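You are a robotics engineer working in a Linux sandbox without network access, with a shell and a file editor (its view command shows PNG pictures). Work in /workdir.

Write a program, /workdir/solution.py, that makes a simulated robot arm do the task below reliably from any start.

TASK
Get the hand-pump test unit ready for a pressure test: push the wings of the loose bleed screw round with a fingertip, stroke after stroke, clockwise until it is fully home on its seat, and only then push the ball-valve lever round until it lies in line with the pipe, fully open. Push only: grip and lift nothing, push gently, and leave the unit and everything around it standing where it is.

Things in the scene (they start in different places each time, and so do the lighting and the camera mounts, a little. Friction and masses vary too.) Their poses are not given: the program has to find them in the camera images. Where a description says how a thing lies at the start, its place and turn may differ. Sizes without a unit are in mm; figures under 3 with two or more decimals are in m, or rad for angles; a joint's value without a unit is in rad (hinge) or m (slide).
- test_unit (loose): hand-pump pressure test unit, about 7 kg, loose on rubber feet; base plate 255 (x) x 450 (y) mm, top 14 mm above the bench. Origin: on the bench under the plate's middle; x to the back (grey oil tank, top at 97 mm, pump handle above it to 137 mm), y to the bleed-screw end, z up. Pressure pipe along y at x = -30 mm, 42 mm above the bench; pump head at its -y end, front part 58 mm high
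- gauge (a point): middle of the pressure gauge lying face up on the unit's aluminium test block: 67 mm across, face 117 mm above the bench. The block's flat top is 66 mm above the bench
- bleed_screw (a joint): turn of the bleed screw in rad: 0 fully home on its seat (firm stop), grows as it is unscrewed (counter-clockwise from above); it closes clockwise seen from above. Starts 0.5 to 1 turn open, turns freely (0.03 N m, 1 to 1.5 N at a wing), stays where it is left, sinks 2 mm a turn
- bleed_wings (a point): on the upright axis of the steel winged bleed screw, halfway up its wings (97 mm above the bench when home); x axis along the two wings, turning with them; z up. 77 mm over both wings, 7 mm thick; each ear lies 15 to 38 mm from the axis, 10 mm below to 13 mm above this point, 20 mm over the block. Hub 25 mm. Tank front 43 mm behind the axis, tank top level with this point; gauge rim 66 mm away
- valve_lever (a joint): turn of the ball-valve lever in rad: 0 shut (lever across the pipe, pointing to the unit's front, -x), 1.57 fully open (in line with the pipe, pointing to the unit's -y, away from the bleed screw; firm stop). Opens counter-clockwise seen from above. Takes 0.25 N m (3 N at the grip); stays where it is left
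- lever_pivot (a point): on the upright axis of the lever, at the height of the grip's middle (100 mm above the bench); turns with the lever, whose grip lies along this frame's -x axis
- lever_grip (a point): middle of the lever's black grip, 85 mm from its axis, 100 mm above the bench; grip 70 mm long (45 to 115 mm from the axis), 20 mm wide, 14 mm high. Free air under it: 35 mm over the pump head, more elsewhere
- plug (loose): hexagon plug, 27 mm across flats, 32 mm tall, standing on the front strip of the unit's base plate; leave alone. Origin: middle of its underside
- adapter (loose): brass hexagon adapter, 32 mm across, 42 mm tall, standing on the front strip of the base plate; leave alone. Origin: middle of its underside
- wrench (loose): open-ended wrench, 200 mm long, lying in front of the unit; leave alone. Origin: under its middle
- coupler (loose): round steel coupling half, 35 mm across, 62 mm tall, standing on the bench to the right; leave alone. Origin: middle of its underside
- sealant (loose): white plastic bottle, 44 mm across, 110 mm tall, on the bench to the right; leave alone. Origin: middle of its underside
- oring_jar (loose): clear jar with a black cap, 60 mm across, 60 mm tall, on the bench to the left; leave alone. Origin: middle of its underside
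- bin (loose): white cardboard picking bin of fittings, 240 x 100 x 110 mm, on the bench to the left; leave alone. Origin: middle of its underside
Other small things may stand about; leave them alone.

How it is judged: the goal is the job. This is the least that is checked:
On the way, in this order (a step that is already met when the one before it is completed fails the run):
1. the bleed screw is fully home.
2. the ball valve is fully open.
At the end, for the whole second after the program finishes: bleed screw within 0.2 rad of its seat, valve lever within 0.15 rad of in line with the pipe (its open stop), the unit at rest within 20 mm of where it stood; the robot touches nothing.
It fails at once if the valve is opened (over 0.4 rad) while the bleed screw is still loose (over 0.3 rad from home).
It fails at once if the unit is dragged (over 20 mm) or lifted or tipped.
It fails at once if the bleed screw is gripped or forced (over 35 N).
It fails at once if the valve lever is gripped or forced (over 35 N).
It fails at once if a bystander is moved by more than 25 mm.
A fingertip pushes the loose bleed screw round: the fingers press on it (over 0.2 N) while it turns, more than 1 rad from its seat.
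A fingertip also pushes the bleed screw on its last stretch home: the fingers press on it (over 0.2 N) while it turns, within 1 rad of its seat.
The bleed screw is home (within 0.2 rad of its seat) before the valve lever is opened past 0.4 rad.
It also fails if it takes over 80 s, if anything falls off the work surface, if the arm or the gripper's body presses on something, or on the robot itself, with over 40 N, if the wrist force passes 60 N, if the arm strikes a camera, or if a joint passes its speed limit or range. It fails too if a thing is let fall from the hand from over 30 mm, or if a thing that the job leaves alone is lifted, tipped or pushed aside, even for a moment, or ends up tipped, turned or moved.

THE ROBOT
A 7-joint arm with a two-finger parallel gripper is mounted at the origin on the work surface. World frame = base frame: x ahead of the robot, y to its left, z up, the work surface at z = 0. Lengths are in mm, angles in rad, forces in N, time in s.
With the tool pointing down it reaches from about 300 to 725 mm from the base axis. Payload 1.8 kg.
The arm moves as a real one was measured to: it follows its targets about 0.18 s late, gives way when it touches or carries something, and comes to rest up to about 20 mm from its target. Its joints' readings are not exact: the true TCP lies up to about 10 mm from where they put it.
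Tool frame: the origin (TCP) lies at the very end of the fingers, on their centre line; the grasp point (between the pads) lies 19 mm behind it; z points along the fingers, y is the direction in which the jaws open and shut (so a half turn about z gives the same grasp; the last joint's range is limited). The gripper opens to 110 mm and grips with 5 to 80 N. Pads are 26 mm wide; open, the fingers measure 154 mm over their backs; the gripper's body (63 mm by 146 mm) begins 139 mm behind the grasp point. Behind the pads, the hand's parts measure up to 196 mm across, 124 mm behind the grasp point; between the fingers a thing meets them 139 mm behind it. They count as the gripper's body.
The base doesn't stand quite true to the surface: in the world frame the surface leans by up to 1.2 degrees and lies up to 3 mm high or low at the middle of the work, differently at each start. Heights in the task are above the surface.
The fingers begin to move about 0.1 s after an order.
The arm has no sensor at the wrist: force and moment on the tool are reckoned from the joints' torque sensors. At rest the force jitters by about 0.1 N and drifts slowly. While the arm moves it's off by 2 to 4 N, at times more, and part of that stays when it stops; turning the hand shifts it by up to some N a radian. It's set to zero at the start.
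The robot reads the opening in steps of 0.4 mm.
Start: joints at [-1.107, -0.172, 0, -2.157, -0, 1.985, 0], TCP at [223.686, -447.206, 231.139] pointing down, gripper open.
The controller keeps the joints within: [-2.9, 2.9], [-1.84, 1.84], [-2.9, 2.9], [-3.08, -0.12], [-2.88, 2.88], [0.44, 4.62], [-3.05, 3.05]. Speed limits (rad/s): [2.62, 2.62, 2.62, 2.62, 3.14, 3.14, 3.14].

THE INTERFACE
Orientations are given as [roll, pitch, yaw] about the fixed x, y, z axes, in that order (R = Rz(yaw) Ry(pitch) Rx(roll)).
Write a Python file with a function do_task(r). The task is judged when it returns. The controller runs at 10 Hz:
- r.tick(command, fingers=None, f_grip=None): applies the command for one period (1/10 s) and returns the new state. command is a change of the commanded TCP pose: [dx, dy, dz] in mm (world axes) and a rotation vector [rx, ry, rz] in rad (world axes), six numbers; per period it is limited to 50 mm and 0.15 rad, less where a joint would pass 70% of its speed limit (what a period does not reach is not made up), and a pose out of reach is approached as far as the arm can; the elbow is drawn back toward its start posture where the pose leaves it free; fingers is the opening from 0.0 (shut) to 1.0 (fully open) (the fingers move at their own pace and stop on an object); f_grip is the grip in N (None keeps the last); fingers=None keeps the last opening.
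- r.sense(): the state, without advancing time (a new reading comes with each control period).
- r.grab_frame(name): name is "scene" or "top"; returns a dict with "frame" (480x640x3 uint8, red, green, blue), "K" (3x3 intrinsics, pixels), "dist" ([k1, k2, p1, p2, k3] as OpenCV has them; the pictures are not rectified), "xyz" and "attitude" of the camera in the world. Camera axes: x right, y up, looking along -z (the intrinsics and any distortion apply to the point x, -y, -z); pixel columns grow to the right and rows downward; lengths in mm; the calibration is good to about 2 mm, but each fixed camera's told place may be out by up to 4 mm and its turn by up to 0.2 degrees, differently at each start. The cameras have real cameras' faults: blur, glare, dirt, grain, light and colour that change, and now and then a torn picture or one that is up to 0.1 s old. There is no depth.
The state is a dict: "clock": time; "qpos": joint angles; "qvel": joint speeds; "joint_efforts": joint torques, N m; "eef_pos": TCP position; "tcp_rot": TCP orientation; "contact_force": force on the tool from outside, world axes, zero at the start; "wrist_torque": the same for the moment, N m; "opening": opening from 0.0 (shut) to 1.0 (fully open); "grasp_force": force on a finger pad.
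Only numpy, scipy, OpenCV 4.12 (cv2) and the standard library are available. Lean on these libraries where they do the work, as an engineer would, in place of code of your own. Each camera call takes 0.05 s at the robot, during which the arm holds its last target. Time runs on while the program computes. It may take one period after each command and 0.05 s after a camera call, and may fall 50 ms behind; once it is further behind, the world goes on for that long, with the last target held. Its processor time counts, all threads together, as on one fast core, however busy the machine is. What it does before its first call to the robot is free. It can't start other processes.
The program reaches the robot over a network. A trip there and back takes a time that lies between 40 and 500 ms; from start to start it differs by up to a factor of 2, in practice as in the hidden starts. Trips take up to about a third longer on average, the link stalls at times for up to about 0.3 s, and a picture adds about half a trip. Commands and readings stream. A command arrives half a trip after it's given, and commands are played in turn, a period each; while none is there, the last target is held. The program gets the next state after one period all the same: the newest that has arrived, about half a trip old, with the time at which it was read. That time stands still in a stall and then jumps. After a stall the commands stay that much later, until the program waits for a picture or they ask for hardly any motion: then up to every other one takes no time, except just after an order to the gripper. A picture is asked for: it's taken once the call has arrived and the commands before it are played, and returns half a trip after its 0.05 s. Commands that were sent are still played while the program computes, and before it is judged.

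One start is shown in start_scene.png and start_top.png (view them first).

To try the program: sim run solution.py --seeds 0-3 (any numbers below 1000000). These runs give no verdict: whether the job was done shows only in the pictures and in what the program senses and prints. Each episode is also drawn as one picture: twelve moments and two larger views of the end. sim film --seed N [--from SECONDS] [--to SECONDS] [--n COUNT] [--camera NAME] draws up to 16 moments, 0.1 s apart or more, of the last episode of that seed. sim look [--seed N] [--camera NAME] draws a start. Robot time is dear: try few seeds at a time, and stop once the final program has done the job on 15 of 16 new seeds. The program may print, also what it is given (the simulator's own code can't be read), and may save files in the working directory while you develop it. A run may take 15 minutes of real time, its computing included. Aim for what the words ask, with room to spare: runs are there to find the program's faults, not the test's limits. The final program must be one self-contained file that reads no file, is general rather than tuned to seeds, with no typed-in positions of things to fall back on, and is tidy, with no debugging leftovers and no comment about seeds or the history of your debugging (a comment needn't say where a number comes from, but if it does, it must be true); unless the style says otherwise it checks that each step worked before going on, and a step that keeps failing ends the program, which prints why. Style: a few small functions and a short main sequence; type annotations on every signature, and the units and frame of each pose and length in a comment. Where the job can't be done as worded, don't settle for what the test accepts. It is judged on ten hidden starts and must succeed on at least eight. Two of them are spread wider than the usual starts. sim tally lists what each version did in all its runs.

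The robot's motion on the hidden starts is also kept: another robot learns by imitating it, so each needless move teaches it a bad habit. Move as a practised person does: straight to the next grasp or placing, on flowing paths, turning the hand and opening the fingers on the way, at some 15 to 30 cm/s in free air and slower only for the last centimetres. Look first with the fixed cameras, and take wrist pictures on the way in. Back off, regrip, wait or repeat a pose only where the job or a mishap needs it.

View /workdir/start_scene.png

View /workdir/start_top.png

```bash
cd /workdir; ls -la; sim --help; sim run --help; sim look --help; sim film --help; nproc; python3 -V; python3 -c "import matplotlib"
```

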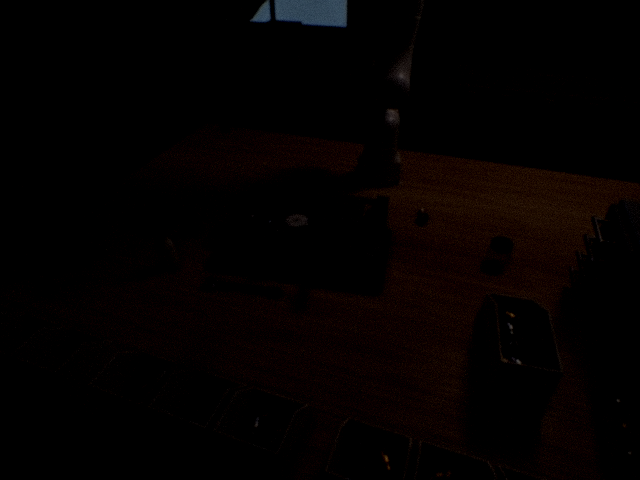

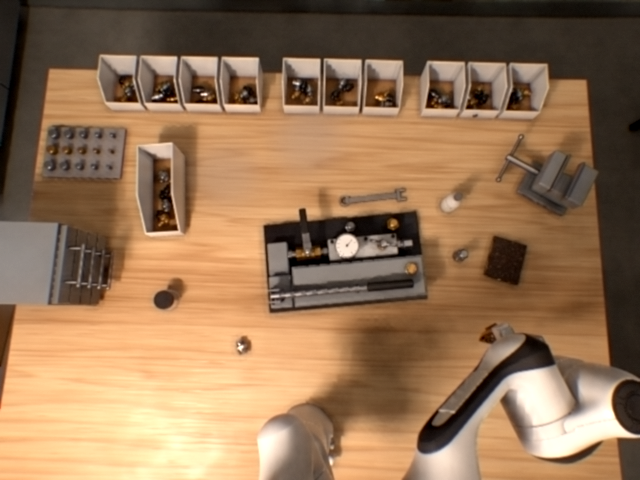

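```text
total 520
drwxr-xr-x  3 agent agent   4096 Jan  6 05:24 .
drwxr-xr-x 23 root  root    4096 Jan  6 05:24 ..
drwxr-xr-x  2 agent agent   4096 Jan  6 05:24 pics
-rw-r--r--  1 agent agent 150942 Jan  1  1970 start_scene.png
-rw-r--r--  1 agent agent 366283 Jan  1  1970 start_top.png
usage: sim [-h] {run,look,film,tally} ...

positional arguments:
  {run,look,film,tally}

options:
  -h, --help            show this help message and exit
usage: sim run [-h] [--seeds SEEDS] [--film] program

positional arguments:
  program

options:
  -h, --help     show this help message and exit
  --seeds SEEDS
  --film
usage: sim look [-h] [--seed SEED] [--camera CAMERA]

options:
  -h, --help       show this help message and exit
  --seed SEED
  --camera CAMERA
usage: sim film [-h] [--seed SEED] [--from START] [--to STOP] [--n N]
                [--camera CAMERA]

options:
  -h, --help       show this help message and exit
  --seed SEED
  --from START
  --to STOP
  --n N
  --camera CAMERA
4
Python 3.13.15
Traceback (most recent call last):
  File "<string>", line 1, in <module>
    import matplotlib
ModuleNotFoundError: No module named 'matplotlib'
```

```bash
cd /workdir; for s in 1 2 3; do sim look --seed $s; done; ls -R pics; sim tally
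```

```text
picture: /workdir/pics/look_1.png
picture: /workdir/pics/look_2.png
picture: /workdir/pics/look_3.png
pics:
look_1.png
look_2.png
look_3.png
no runs yet
```

View /workdir/pics/look_1.png

View /workdir/pics/look_2.png

View /workdir/pics/look_3.png

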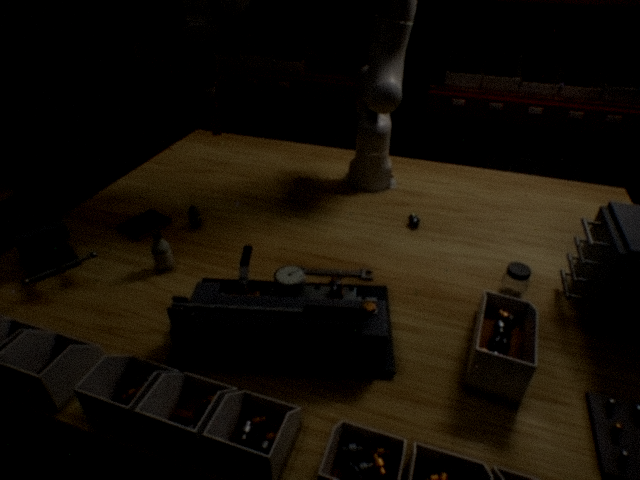

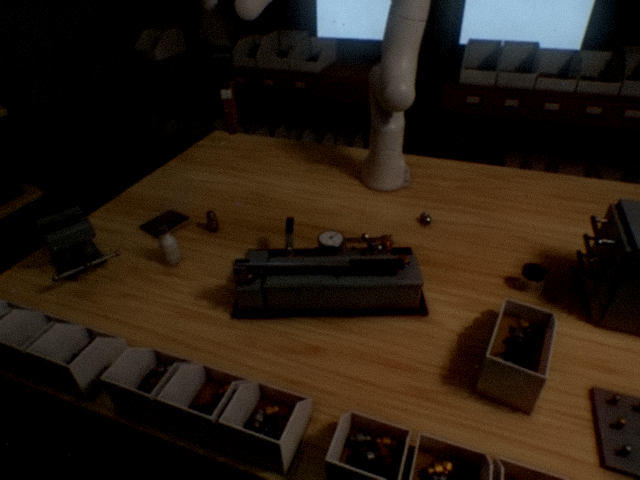

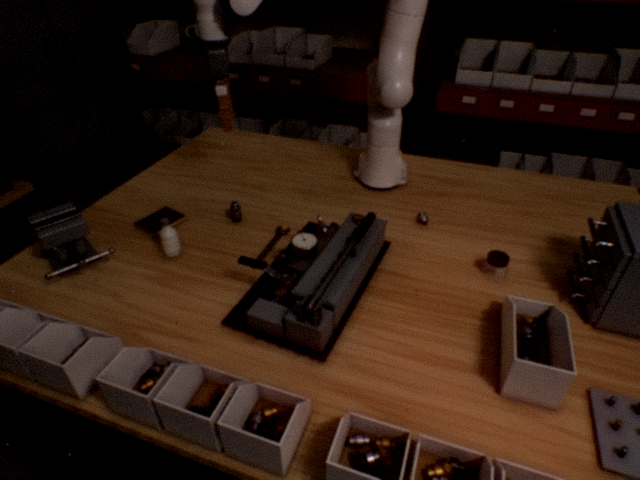

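```bash
cd /workdir; for s in $(seq 0 15); do sim look --seed $s --camera top; done; ls pics; python3 -c "
import cv2,numpy as np,glob
fs=sorted(glob.glob('pics/*top*'),key=lambda f:(len(f),f)); print(fs)
"
```

```text
picture: /workdir/pics/look_4.png
picture: /workdir/pics/look_5.png
picture: /workdir/pics/look_6.png
picture: /workdir/pics/look_7.png
picture: /workdir/pics/look_8.png
picture: /workdir/pics/look_9.png
picture: /workdir/pics/look_10.png
picture: /workdir/pics/look_11.png
picture: /workdir/pics/look_12.png
picture: /workdir/pics/look_13.png
picture: /workdir/pics/look_14.png
picture: /workdir/pics/look_15.png
picture: /workdir/pics/look_16.png
picture: /workdir/pics/look_17.png
picture: /workdir/pics/look_18.png
picture: /workdir/pics/look_19.png
look_1.png
look_10.png
look_11.png
look_12.png
look_13.png
look_14.png
look_15.png
look_16.png
look_17.png
look_18.png
look_19.png
look_2.png
look_3.png
look_4.png
look_5.png
look_6.png
look_7.png
look_8.png
look_9.png
[]
```

```bash
cd /workdir; python3 -c "
import cv2,numpy as np
im=[cv2.imread(f'pics/look_{i}.png') for i in range(4,20)]
cv2.imwrite('m.png',np.vstack([np.hstack([cv2.resize(x,(480,360),interpolation=cv2.INTER_AREA) for x in im[i*4:i*4+4]]) for i in range(4)]))
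"
```

View /workdir/m.png

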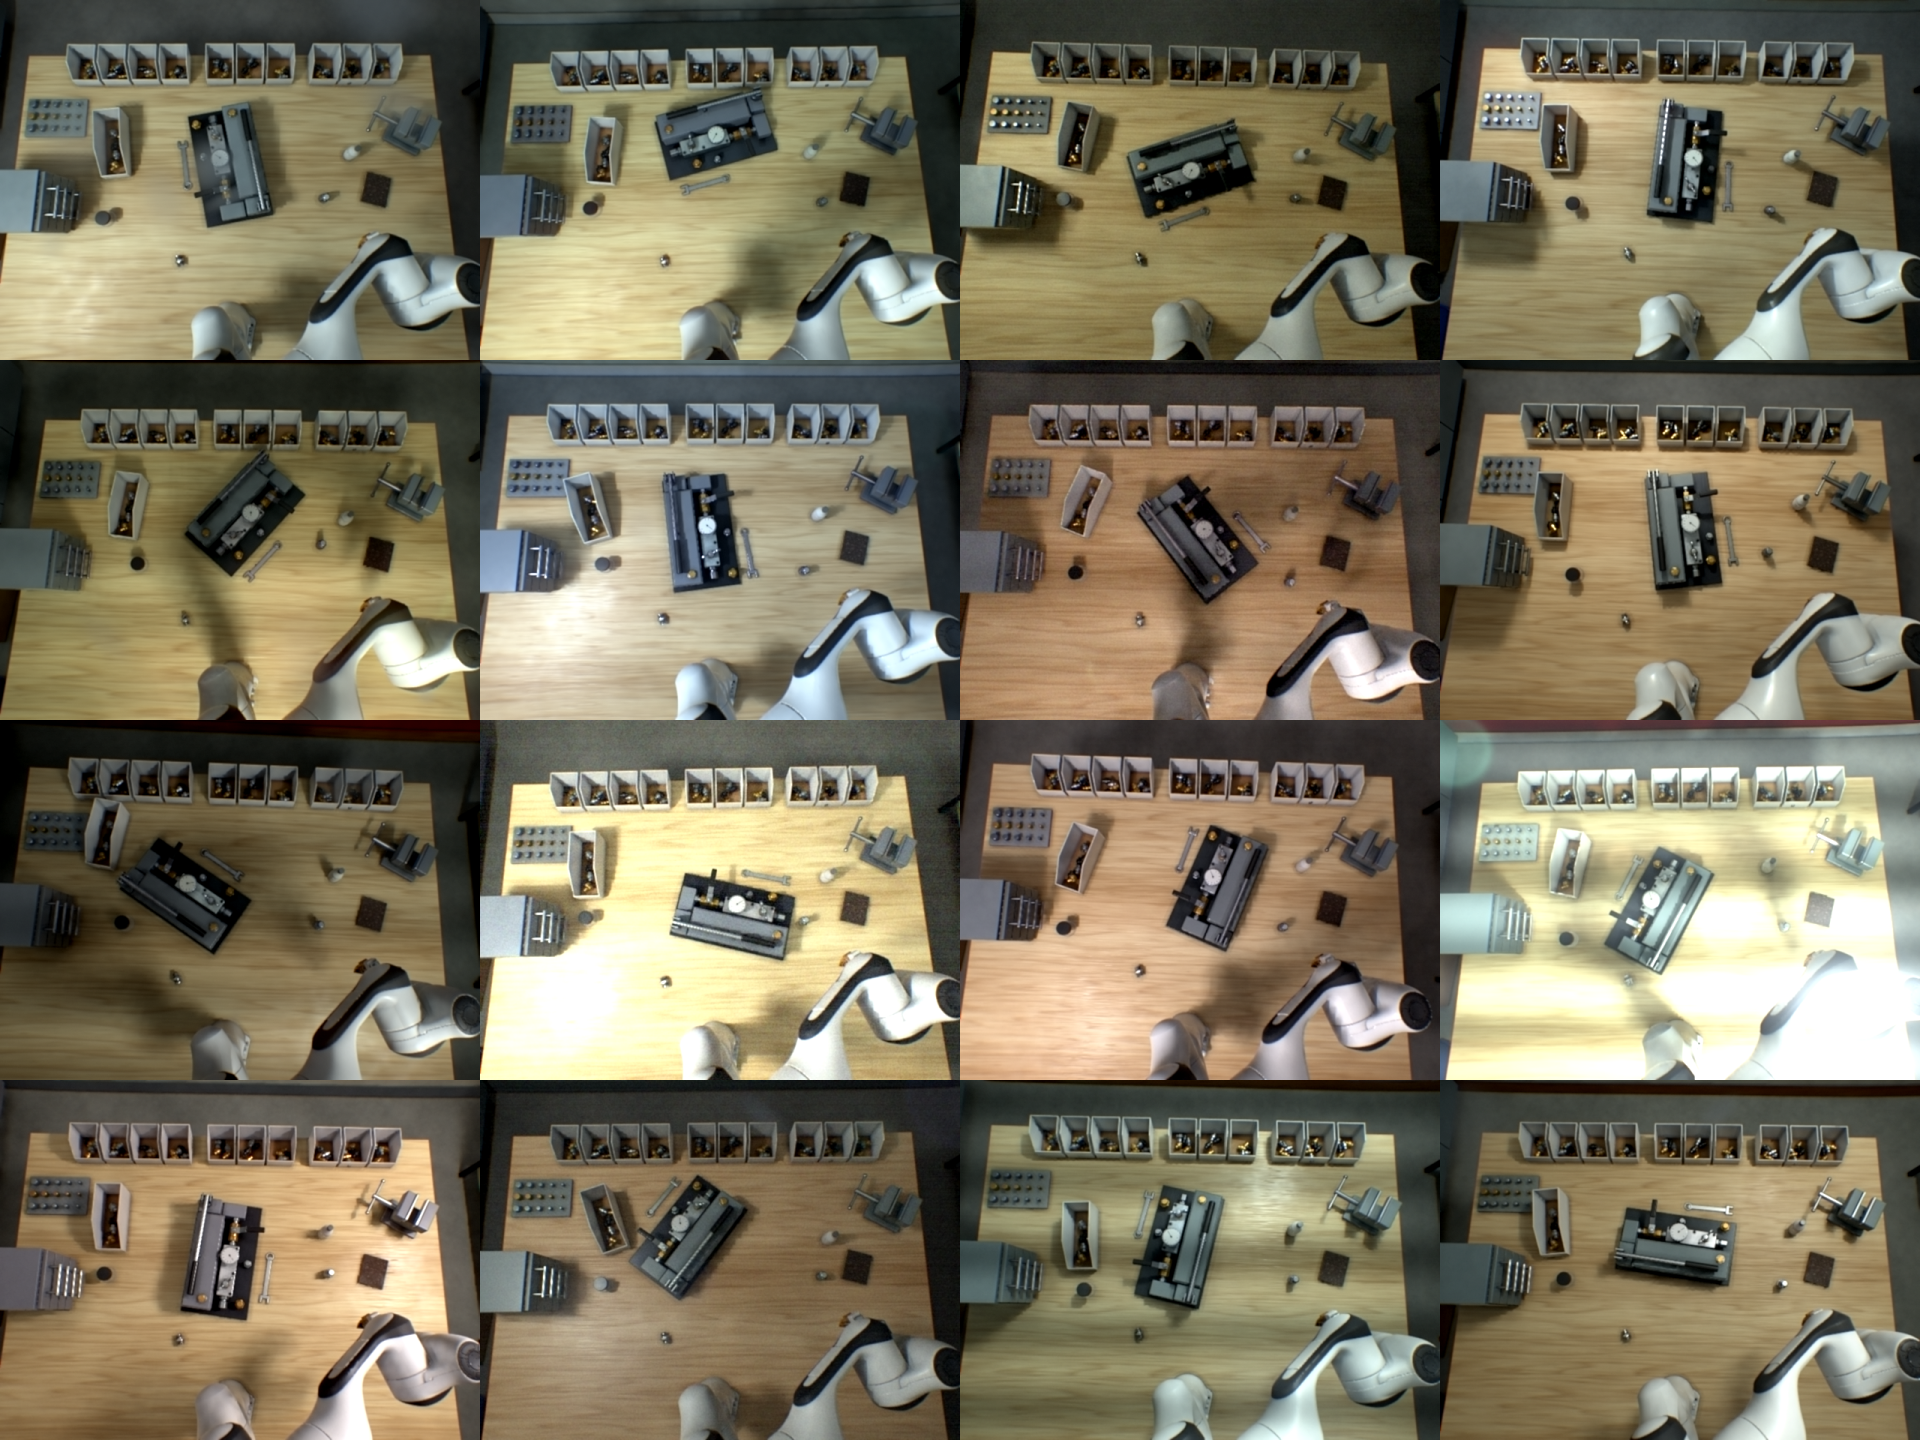

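```bash
cd /workdir; mkdir -p data; cat > grab.py <<'E'
import pickle,time,os,numpy as np
def do_task(r):
    s=r.sense()
    top=[r.grab_frame("top") for _ in range(3)]
    sc=[r.grab_frame("scene") for _ in range(1)]
    s2=r.sense()
    n=len(os.listdir('data'))
    pickle.dump(dict(top=top,scene=sc,s=s),open(f'data/g{n:03d}.pkl','wb'))
    print(n,s2['clock'])
    if n<2:
        print(s)
        for f in (top[0],sc[0]): print({k:v for k,v in f.items() if k!='frame'})
E
time sim run grab.py --seeds 0-1; ls data pics; sim tally
```

```text
seed 0: ran (2.01 s)
  peaks (forces smoothed over 0.04 s; joint_speed as a share of its limit): {'wrist_N': 0.04, 'joint_speed': 0.0}
  printed:
    1 0.6667
    {'clock': 0.0, 'qpos': array([-1.10700135e+00, -1.68211267e-01,  2.31976599e-06, -2.15611234e+00,
            5.65916895e-07,  1.98543022e+00,  2.16402654e-06]), 'qvel': array([-1.59610786e-03, -3.43644548e-04, -1.55451411e-03,  3.98504415e-05,
            6.32318325e-04,  2.30154431e-03,  2.04454592e-04]), 'joint_efforts': array([ -0.13439988, -27.16187567,  -0.30354295,  25.36381894,
             0.73967378,   2.69810634,  -0.04752208]), 'eef_pos': array([ 223.70527486, -447.24293387,  229.69833505]), 'tcp_rot': array([-3.14159253e+00,  2.47085491e-03, -1.10700145e+00]), 'contact_force': array([0., 0., 0.]), 'wrist_torque': array([-0.00350954, -0.0022701 , -0.00527891]), 'grasp_force': 0.0, 'opening': 1.0002533936651583}
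    {'K': array([[422.92,   0.  , 319.5 ],
           [  0.  , 422.92, 239.5 ],
           [  0.  ,   0.  ,   1.  ]]), 'dist': array([-0.05,  0.06,  0.  ,  0.  ,  0.  ]), 'xyz': array([ 308.19620934,  -47.39526132, 1219.92255596]), 'attitude': array([ 0.17781055,  0.00916536, -1.57667782])}
    {'K': array([[429.8,   0. , 320.5],
           [  0. , 429.6, 239.9],
           [  0. ,   0. ,   1. ]]), 'dist': array([-0.028 ,  0.0185,  0.    ,  0.    ,  0.    ]), 'xyz': array([1322.35166048,  273.09876357,  736.0518081 ]), 'attitude': array([ 0.93411172, -0.01692692,  1.92748941])}
seed 1: ran (1.94 s)
  peaks (forces smoothed over 0.04 s; joint_speed as a share of its limit): {'wrist_N': 0.06, 'joint_speed': 0.0}
  printed:
    0 0.6083
    {'clock': 0.0, 'qpos': array([-1.10699978e+00, -1.68218301e-01, -3.15229576e-05, -2.15611572e+00,
            2.82198776e-06,  1.98543123e+00, -7.00375328e-07]), 'qvel': array([-1.50590705e-03, -2.84017920e-05,  1.27880448e-03,  1.63973576e-03,
            1.16506167e-03,  1.18071157e-03,  4.88830317e-04]), 'joint_efforts': array([  0.41295613, -27.25459403,   0.33973599,  25.35141191,
             0.78322644,   2.69021175,  -0.04858655]), 'eef_pos': array([ 223.69198421, -447.24916683,  229.70034403]), 'tcp_rot': array([-3.14158479e+00,  2.46619170e-03, -1.10703128e+00]), 'contact_force': array([0., 0., 0.]), 'wrist_torque': array([ 0.00520928, -0.01191858,  0.00352623]), 'grasp_force': 0.0, 'opening': 1.0002533936651583}
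    {'K': array([[422.92,   0.  , 319.5 ],
           [  0.  , 422.92, 239.5 ],
           [  0.  ,   0.  ,   1.  ]]), 'dist': array([-0.05,  0.06,  0.  ,  0.  ,  0.  ]), 'xyz': array([ 313.31338576,  -22.63561289, 1243.18381387]), 'attitude': array([ 0.16988789,  0.00169021, -1.59075295])}
    {'K': array([[429.8,   0. , 320.5],
           [  0. , 429.6, 239.9],
           [  0. ,   0. ,   1. ]]), 'dist': array([-0.028 ,  0.0185,  0.    ,  0.    ,  0.    ]), 'xyz': array([1335.38270851,  260.02908412,  679.69986886]), 'attitude': array([ 0.97312585, -0.01136331,  1.89323628])}
2 run
data:
g000.pkl
g001.pkl

pics:
look_1.png
look_10.png
look_11.png
look_12.png
look_13.png
look_14.png
look_15.png
look_16.png
look_17.png
look_18.png
look_19.png
look_2.png
look_3.png
look_4.png
look_5.png
look_6.png
look_7.png
look_8.png
look_9.png
version 1, grab.py: 2 runs, on seeds 0-1; peak wrist force 0 N, highest fall 0 mm, largest shift of a thing to be left alone 0 mm
The program as it stands hasn't run.

real	0m3.948s
user	0m0.021s
sys	0m0.004s
```

```bash
cd /workdir; mv data/g001.pkl data/s0.pkl; mv data/g000.pkl data/s1.pkl; cat > grab.py <<'E'
import pickle
def do_task(r):
    s=r.sense()
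    top=[r.grab_frame("top") for _ in range(3)]
    sc=[r.grab_frame("scene") for _ in range(1)]
    n='k%d'%abs(top[0]['xyz'][0]*1000)
    pickle.dump(dict(top=top,scene=sc,s=s),open(f'data/{n}.pkl','wb'))
    print(n,r.sense()['clock'])
E
cat > ren.py <<'E'
import sys,re,os
for l in sys.stdin:
    m=re.match(r'seed (\d+)',l)
    if m: s=m[1]
    m=re.match(r'\s+(k\d+) (.*)',l)
    if m: os.rename(f'data/{m[1]}.pkl',f'data/s{s}.pkl'); print(s,m[2])
E
sim run grab.py --seeds 2-23 | python3 ren.py
cat > common.py <<'E'
import pickle,numpy as np,cv2
from scipy.spatial.transform import Rotation as Rot
def load(s): return pickle.load(open(f'data/s{s}.pkl','rb'))
def proj(f,P):
    R=Rot.from_euler('xyz',f['attitude']).as_matrix()
    c=(np.asarray(P,float).reshape(-1,3)-f['xyz'])@R*[1,-1,-1]
    x=c[:,:2]/c[:,2:]; r2=(x**2).sum(1,keepdims=True);d=f['dist']
    x=x*(1+d[0]*r2+d[1]*r2**2)
    return x*[f['K'][0,0],f['K'][1,1]]+f['K'][:2,2]
def back(f,uv,z):
    R=Rot.from_euler('xyz',f['attitude']).as_matrix()
    x=cv2.undistortPoints(np.array(uv,float).reshape(-1,1,2),f['K'],f['dist']).reshape(-1,2)
    d=np.c_[x[:,0],-x[:,1],-np.ones(len(x))]@R.T
    return f['xyz']+d*((z-f['xyz'][2])/d[:,2:])
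def rect(f,img,pose,z,xs,ys):
    # rows: unit x (down = -x), cols: unit -y..
    X,Y=np.meshgrid(xs,ys,indexing='ij'); c,s=np.cos(pose[2]),np.sin(pose[2])
    P=np.stack([pose[0]+c*X-s*Y,pose[1]+s*X+c*Y,0*X+z],-1)
    uv=proj(f,P).reshape(*X.shape,2).astype(np.float32)
    return cv2.remap(img,uv[...,0],uv[...,1],cv2.INTER_CUBIC)
E
python3 -c "
from common import *
o=[]
for s in (0,1,2,3,5,9):
    d=load(s); im=np.mean([f['frame'] for f in d['top']],0).astype(np.uint8)
    o.append(cv2.resize(im[100:330,200:440,::-1],None,fx=2.7,fy=2.7,interpolation=cv2.INTER_CUBIC))
cv2.imwrite('m.png',np.vstack([np.hstack(o[:3]),np.hstack(o[3:])]))
"
```

View /workdir/m.png

```text
2 0.6167
3 0.5917
4 0.6583
5 0.4667
6 0.5667
7 0.5417
8 0.4583
9 0.4667
10 0.5333
11 0.5667
12 0.5583
13 0.5417
14 0.6417
15 0.4833
16 0.5583
17 0.6667
18 0.5167
19 0.525
20 0.6333
21 0.45
22 0.625
23 0.575
```

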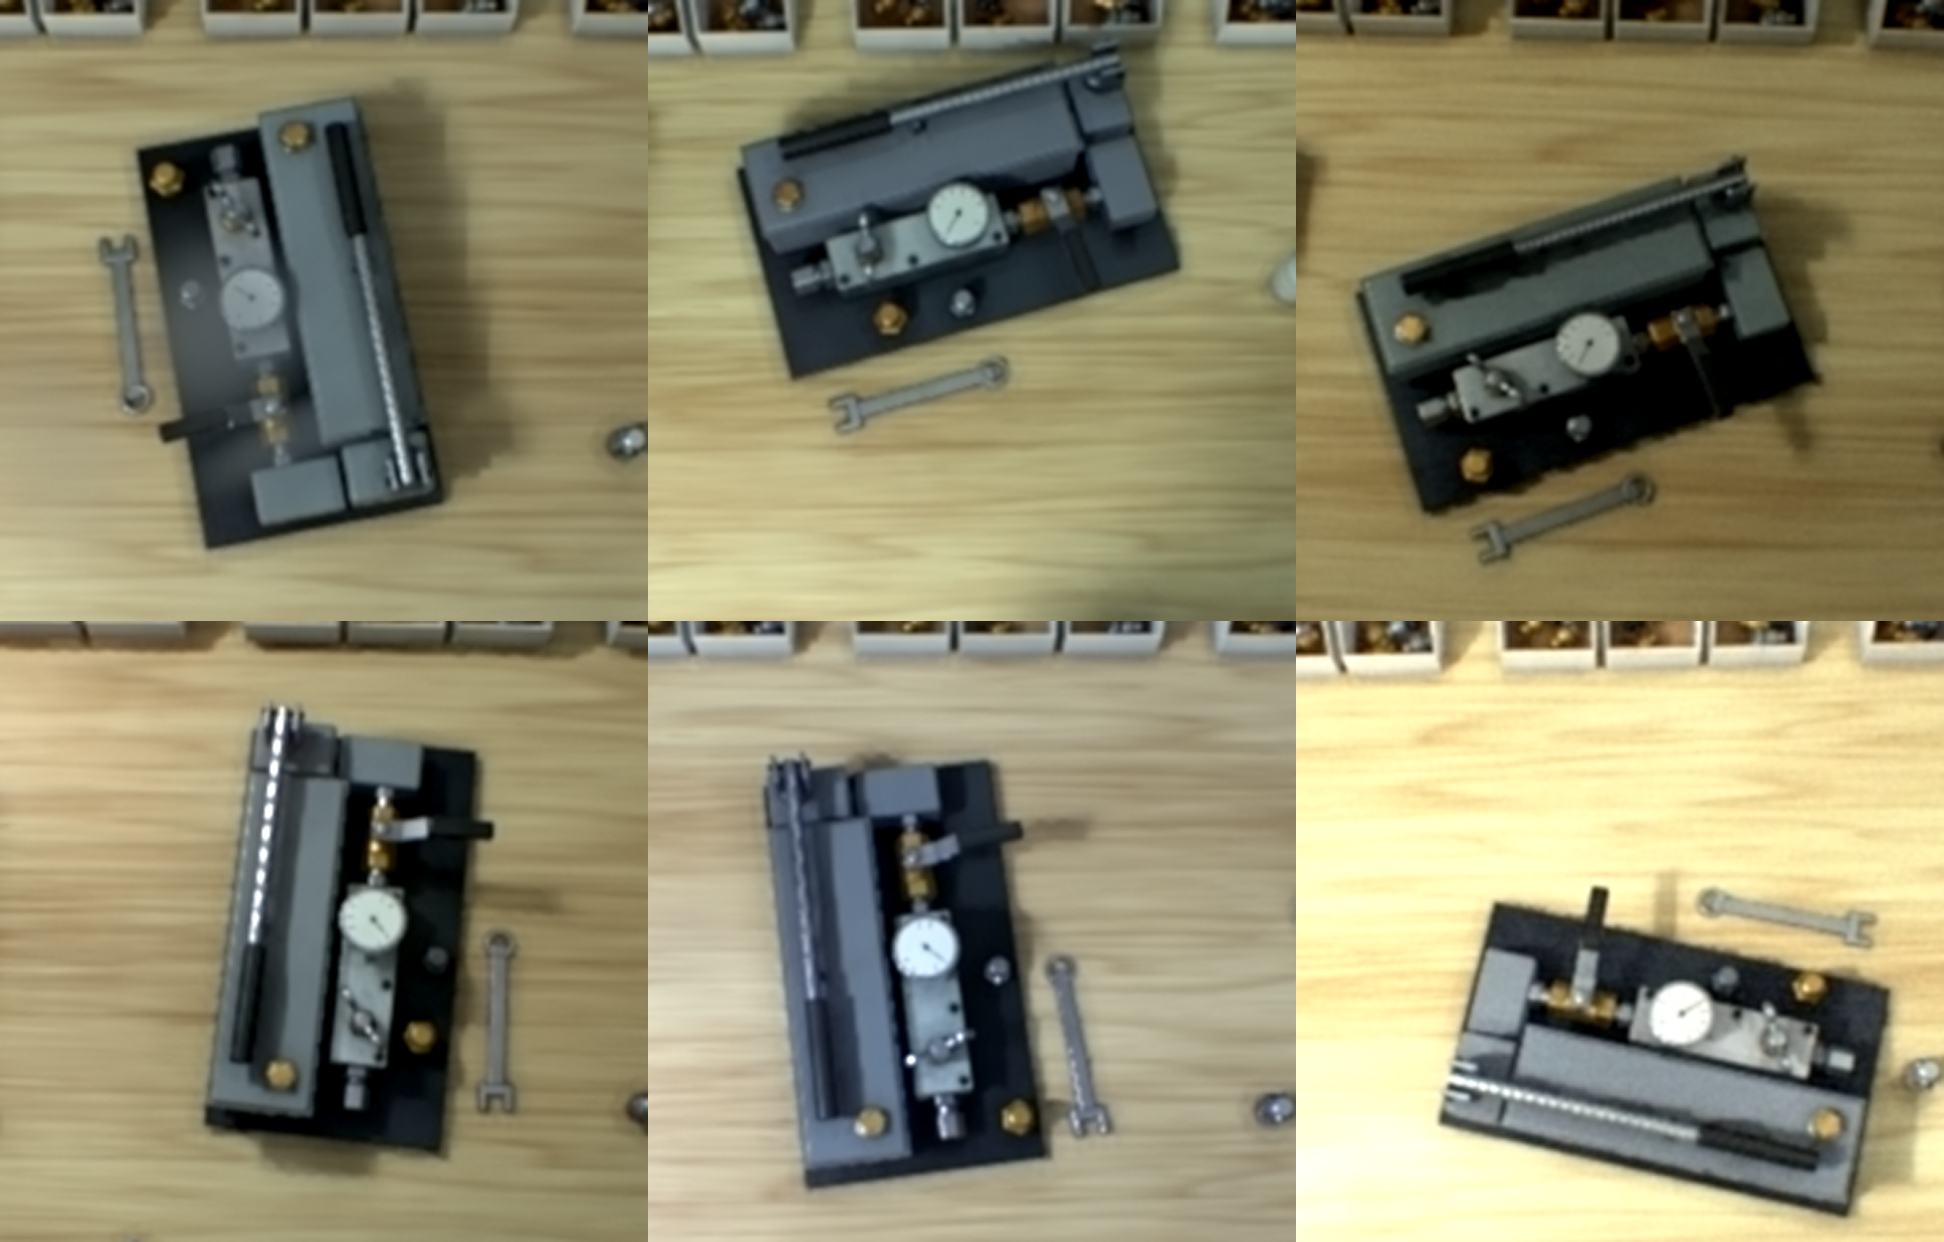

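```bash
cd /workdir; cat > reg.py <<'E'
from common import *
from scipy.optimize import minimize
def gray(d): return np.log(np.mean([f['frame'] for f in d['top']],0).mean(2)+10).astype(np.float32)
def model(step):
    X,Y=np.meshgrid(np.arange(-150,151,step),np.arange(-250,251,step),indexing='ij'); X=X.ravel()*1.;Y=Y.ravel()*1.
    Z=0*X;V=0*X+.8
    for x0,x1,y0,y1,z,v in [(-127,127,-225,225,14,0),(13,115,-150,205,97,.5),(-58,-2,-25,160,66,.7),(-65,30,-215,-160,58,.5)]:
        m=(X>x0)&(X<x1)&(Y>y0)&(Y<y1);Z[m]=z;V[m]=v
    m=np.hypot(X+30,Y-20)<33;Z[m]=117;V[m]=1
    return np.c_[X,Y,Z],V
def W(p,P):
    c,s=np.cos(p[2]),np.sin(p[2]); return np.c_[p[0]+c*P[:,0]-s*P[:,1],p[1]+s*P[:,0]+c*P[:,1],P[:,2]]
def samp(g,uv):
    from scipy.ndimage import map_coordinates
    return map_coordinates(g,uv.T[::-1],order=1)
if __name__=='__main__':
  poses={}
  for s in range(24):
    d=load(s);f=d['top'][0];g=gray(d)
    R=rect(f,cv2.GaussianBlur(g,(0,0),1.5),(0,0,0),60,np.arange(100,1100,8.),np.arange(-500,500,8.))
    P,V=model(8);T=V.reshape(38,63).astype(np.float32);best=(-1,)
    for a in np.arange(0,360,5):
        M=cv2.getRotationMatrix2D((31.25,18.75),float(a),1);M[:,2]+=(37-31.25,37-18.75)
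        t=cv2.warpAffine(T,M,(75,75),borderValue=.8)
        c=cv2.matchTemplate(R,t,cv2.TM_CCOEFF_NORMED);_,v,_,l=cv2.minMaxLoc(c)
        if v>best[0]:best=(v,100+8*(l[1]+37),-500+8*(l[0]+37),np.radians(a))
    P,V=model(4)
    r=minimize(lambda p:-np.corrcoef(samp(g,proj(f,W(p*[1,1,.005],P))),V)[0,1],np.array(best[1:])/[1,1,.005],method='Powell')
    poses[s]=r.x*[1,1,.005];print(s,np.round(best,2),poses[s].round(2),r.fun)
  pickle.dump(poses,open('poses.pkl','wb'))
  o=[]
  for z in (14,66,97,117):
    o.append(np.mean([rect(load(s)['top'][0],load(s)['top'][1]['frame'],poses[s],z,np.arange(160,-170,-.6),np.arange(260,-260,-.6)) for s in range(24)],0))
  cv2.imwrite('m.png',1.3*np.vstack([np.hstack(o[:2]),np.hstack(o[2:])])[...,::-1])
E
python3 reg.py
```

View /workdir/m.png

```text
0 [  0.67 572.    -4.     4.89] [588.54   3.58   4.9 ] -0.46793753530211796
1 [ 6.40e-01  7.08e+02 -1.20e+01  2.60e-01] [ 7.0791e+02 -1.2330e+01  2.5000e-01] -0.5841758268093381
2 [ 8.30e-01  5.72e+02 -4.00e+00  3.50e-01] [ 5.7411e+02 -3.5600e+00  3.4000e-01] -0.624197984803388
3 [  0.8  572.   -28.     1.48] [577.06 -30.46   1.48] -0.618021724277614
4 [  0.78 628.   -36.     0.87] [636.86 -36.38   0.85] -0.6336533459701629
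5 [  0.83 556.    44.     1.66] [554.22  40.71   1.68] -0.6620515886009837
6 [  0.77 540.   -20.     2.27] [537.27 -26.41   2.24] -0.5870674682762956
7 [  0.72 556.   -20.     1.75] [564.08 -20.05   1.71] -0.5492881310589595
8 [  0.77 532.   164.     2.62] [538.94 169.06   2.57] -0.6878986194267139
9 [  0.81 468.   -76.     2.88] [470.56 -79.77   2.89] -0.6363470658679322
10 [   0.8   556.   -116.      4.36] [ 557.64 -112.7     4.33] -0.6289426841158021
11 [  0.69 484.    68.     4.19] [488.31  66.46   4.22] -0.581941768441131
12 [  0.75 532.    36.     1.48] [530.34  33.25   1.43] -0.5984716902073312
13 [  0.63 604.    76.     0.96] [618.87  84.5    0.98] -0.3717981389397166
14 [  0.76 548.    44.     4.54] [554.96  44.64   4.5 ] -0.573552332957249
15 [  0.67 540.    12.     6.11] [549.87  15.85   6.07] -0.3752195739144376
16 [  0.68 540.   -76.     2.79] [546.42 -82.61   2.81] -0.5244633758975581
17 [ 7.90e-01  6.28e+02 -6.00e+01  6.10e-01] [631.29 -55.56   0.65] -0.6547141813771904
18 [  0.69 516.   108.     3.84] [522.04 113.85   3.8 ] -0.5251696448746859
19 [6.60e-01 6.76e+02 9.20e+01 9.00e-02] [6.8755e+02 9.4620e+01 5.0000e-02] -0.5965511840064994
20 [  0.78 580.    52.     4.36] [590.62  48.97   4.36] -0.6054175686135406
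21 [  0.72 572.   -44.     0.7 ] [577.04 -45.94   0.68] -0.4352294708275557
22 [   0.66  516.   -148.      4.28] [ 525.81 -147.89    4.22] -0.4744535557479488
23 [  0.78 556.   -44.     5.85] [555.4  -39.02   5.88] -0.6176754738148043
[ WARN:0@7.092] global loadsave.cpp:1063 imwrite_ Unsupported depth image for selected encoder is fallbacked to CV_8U.
```

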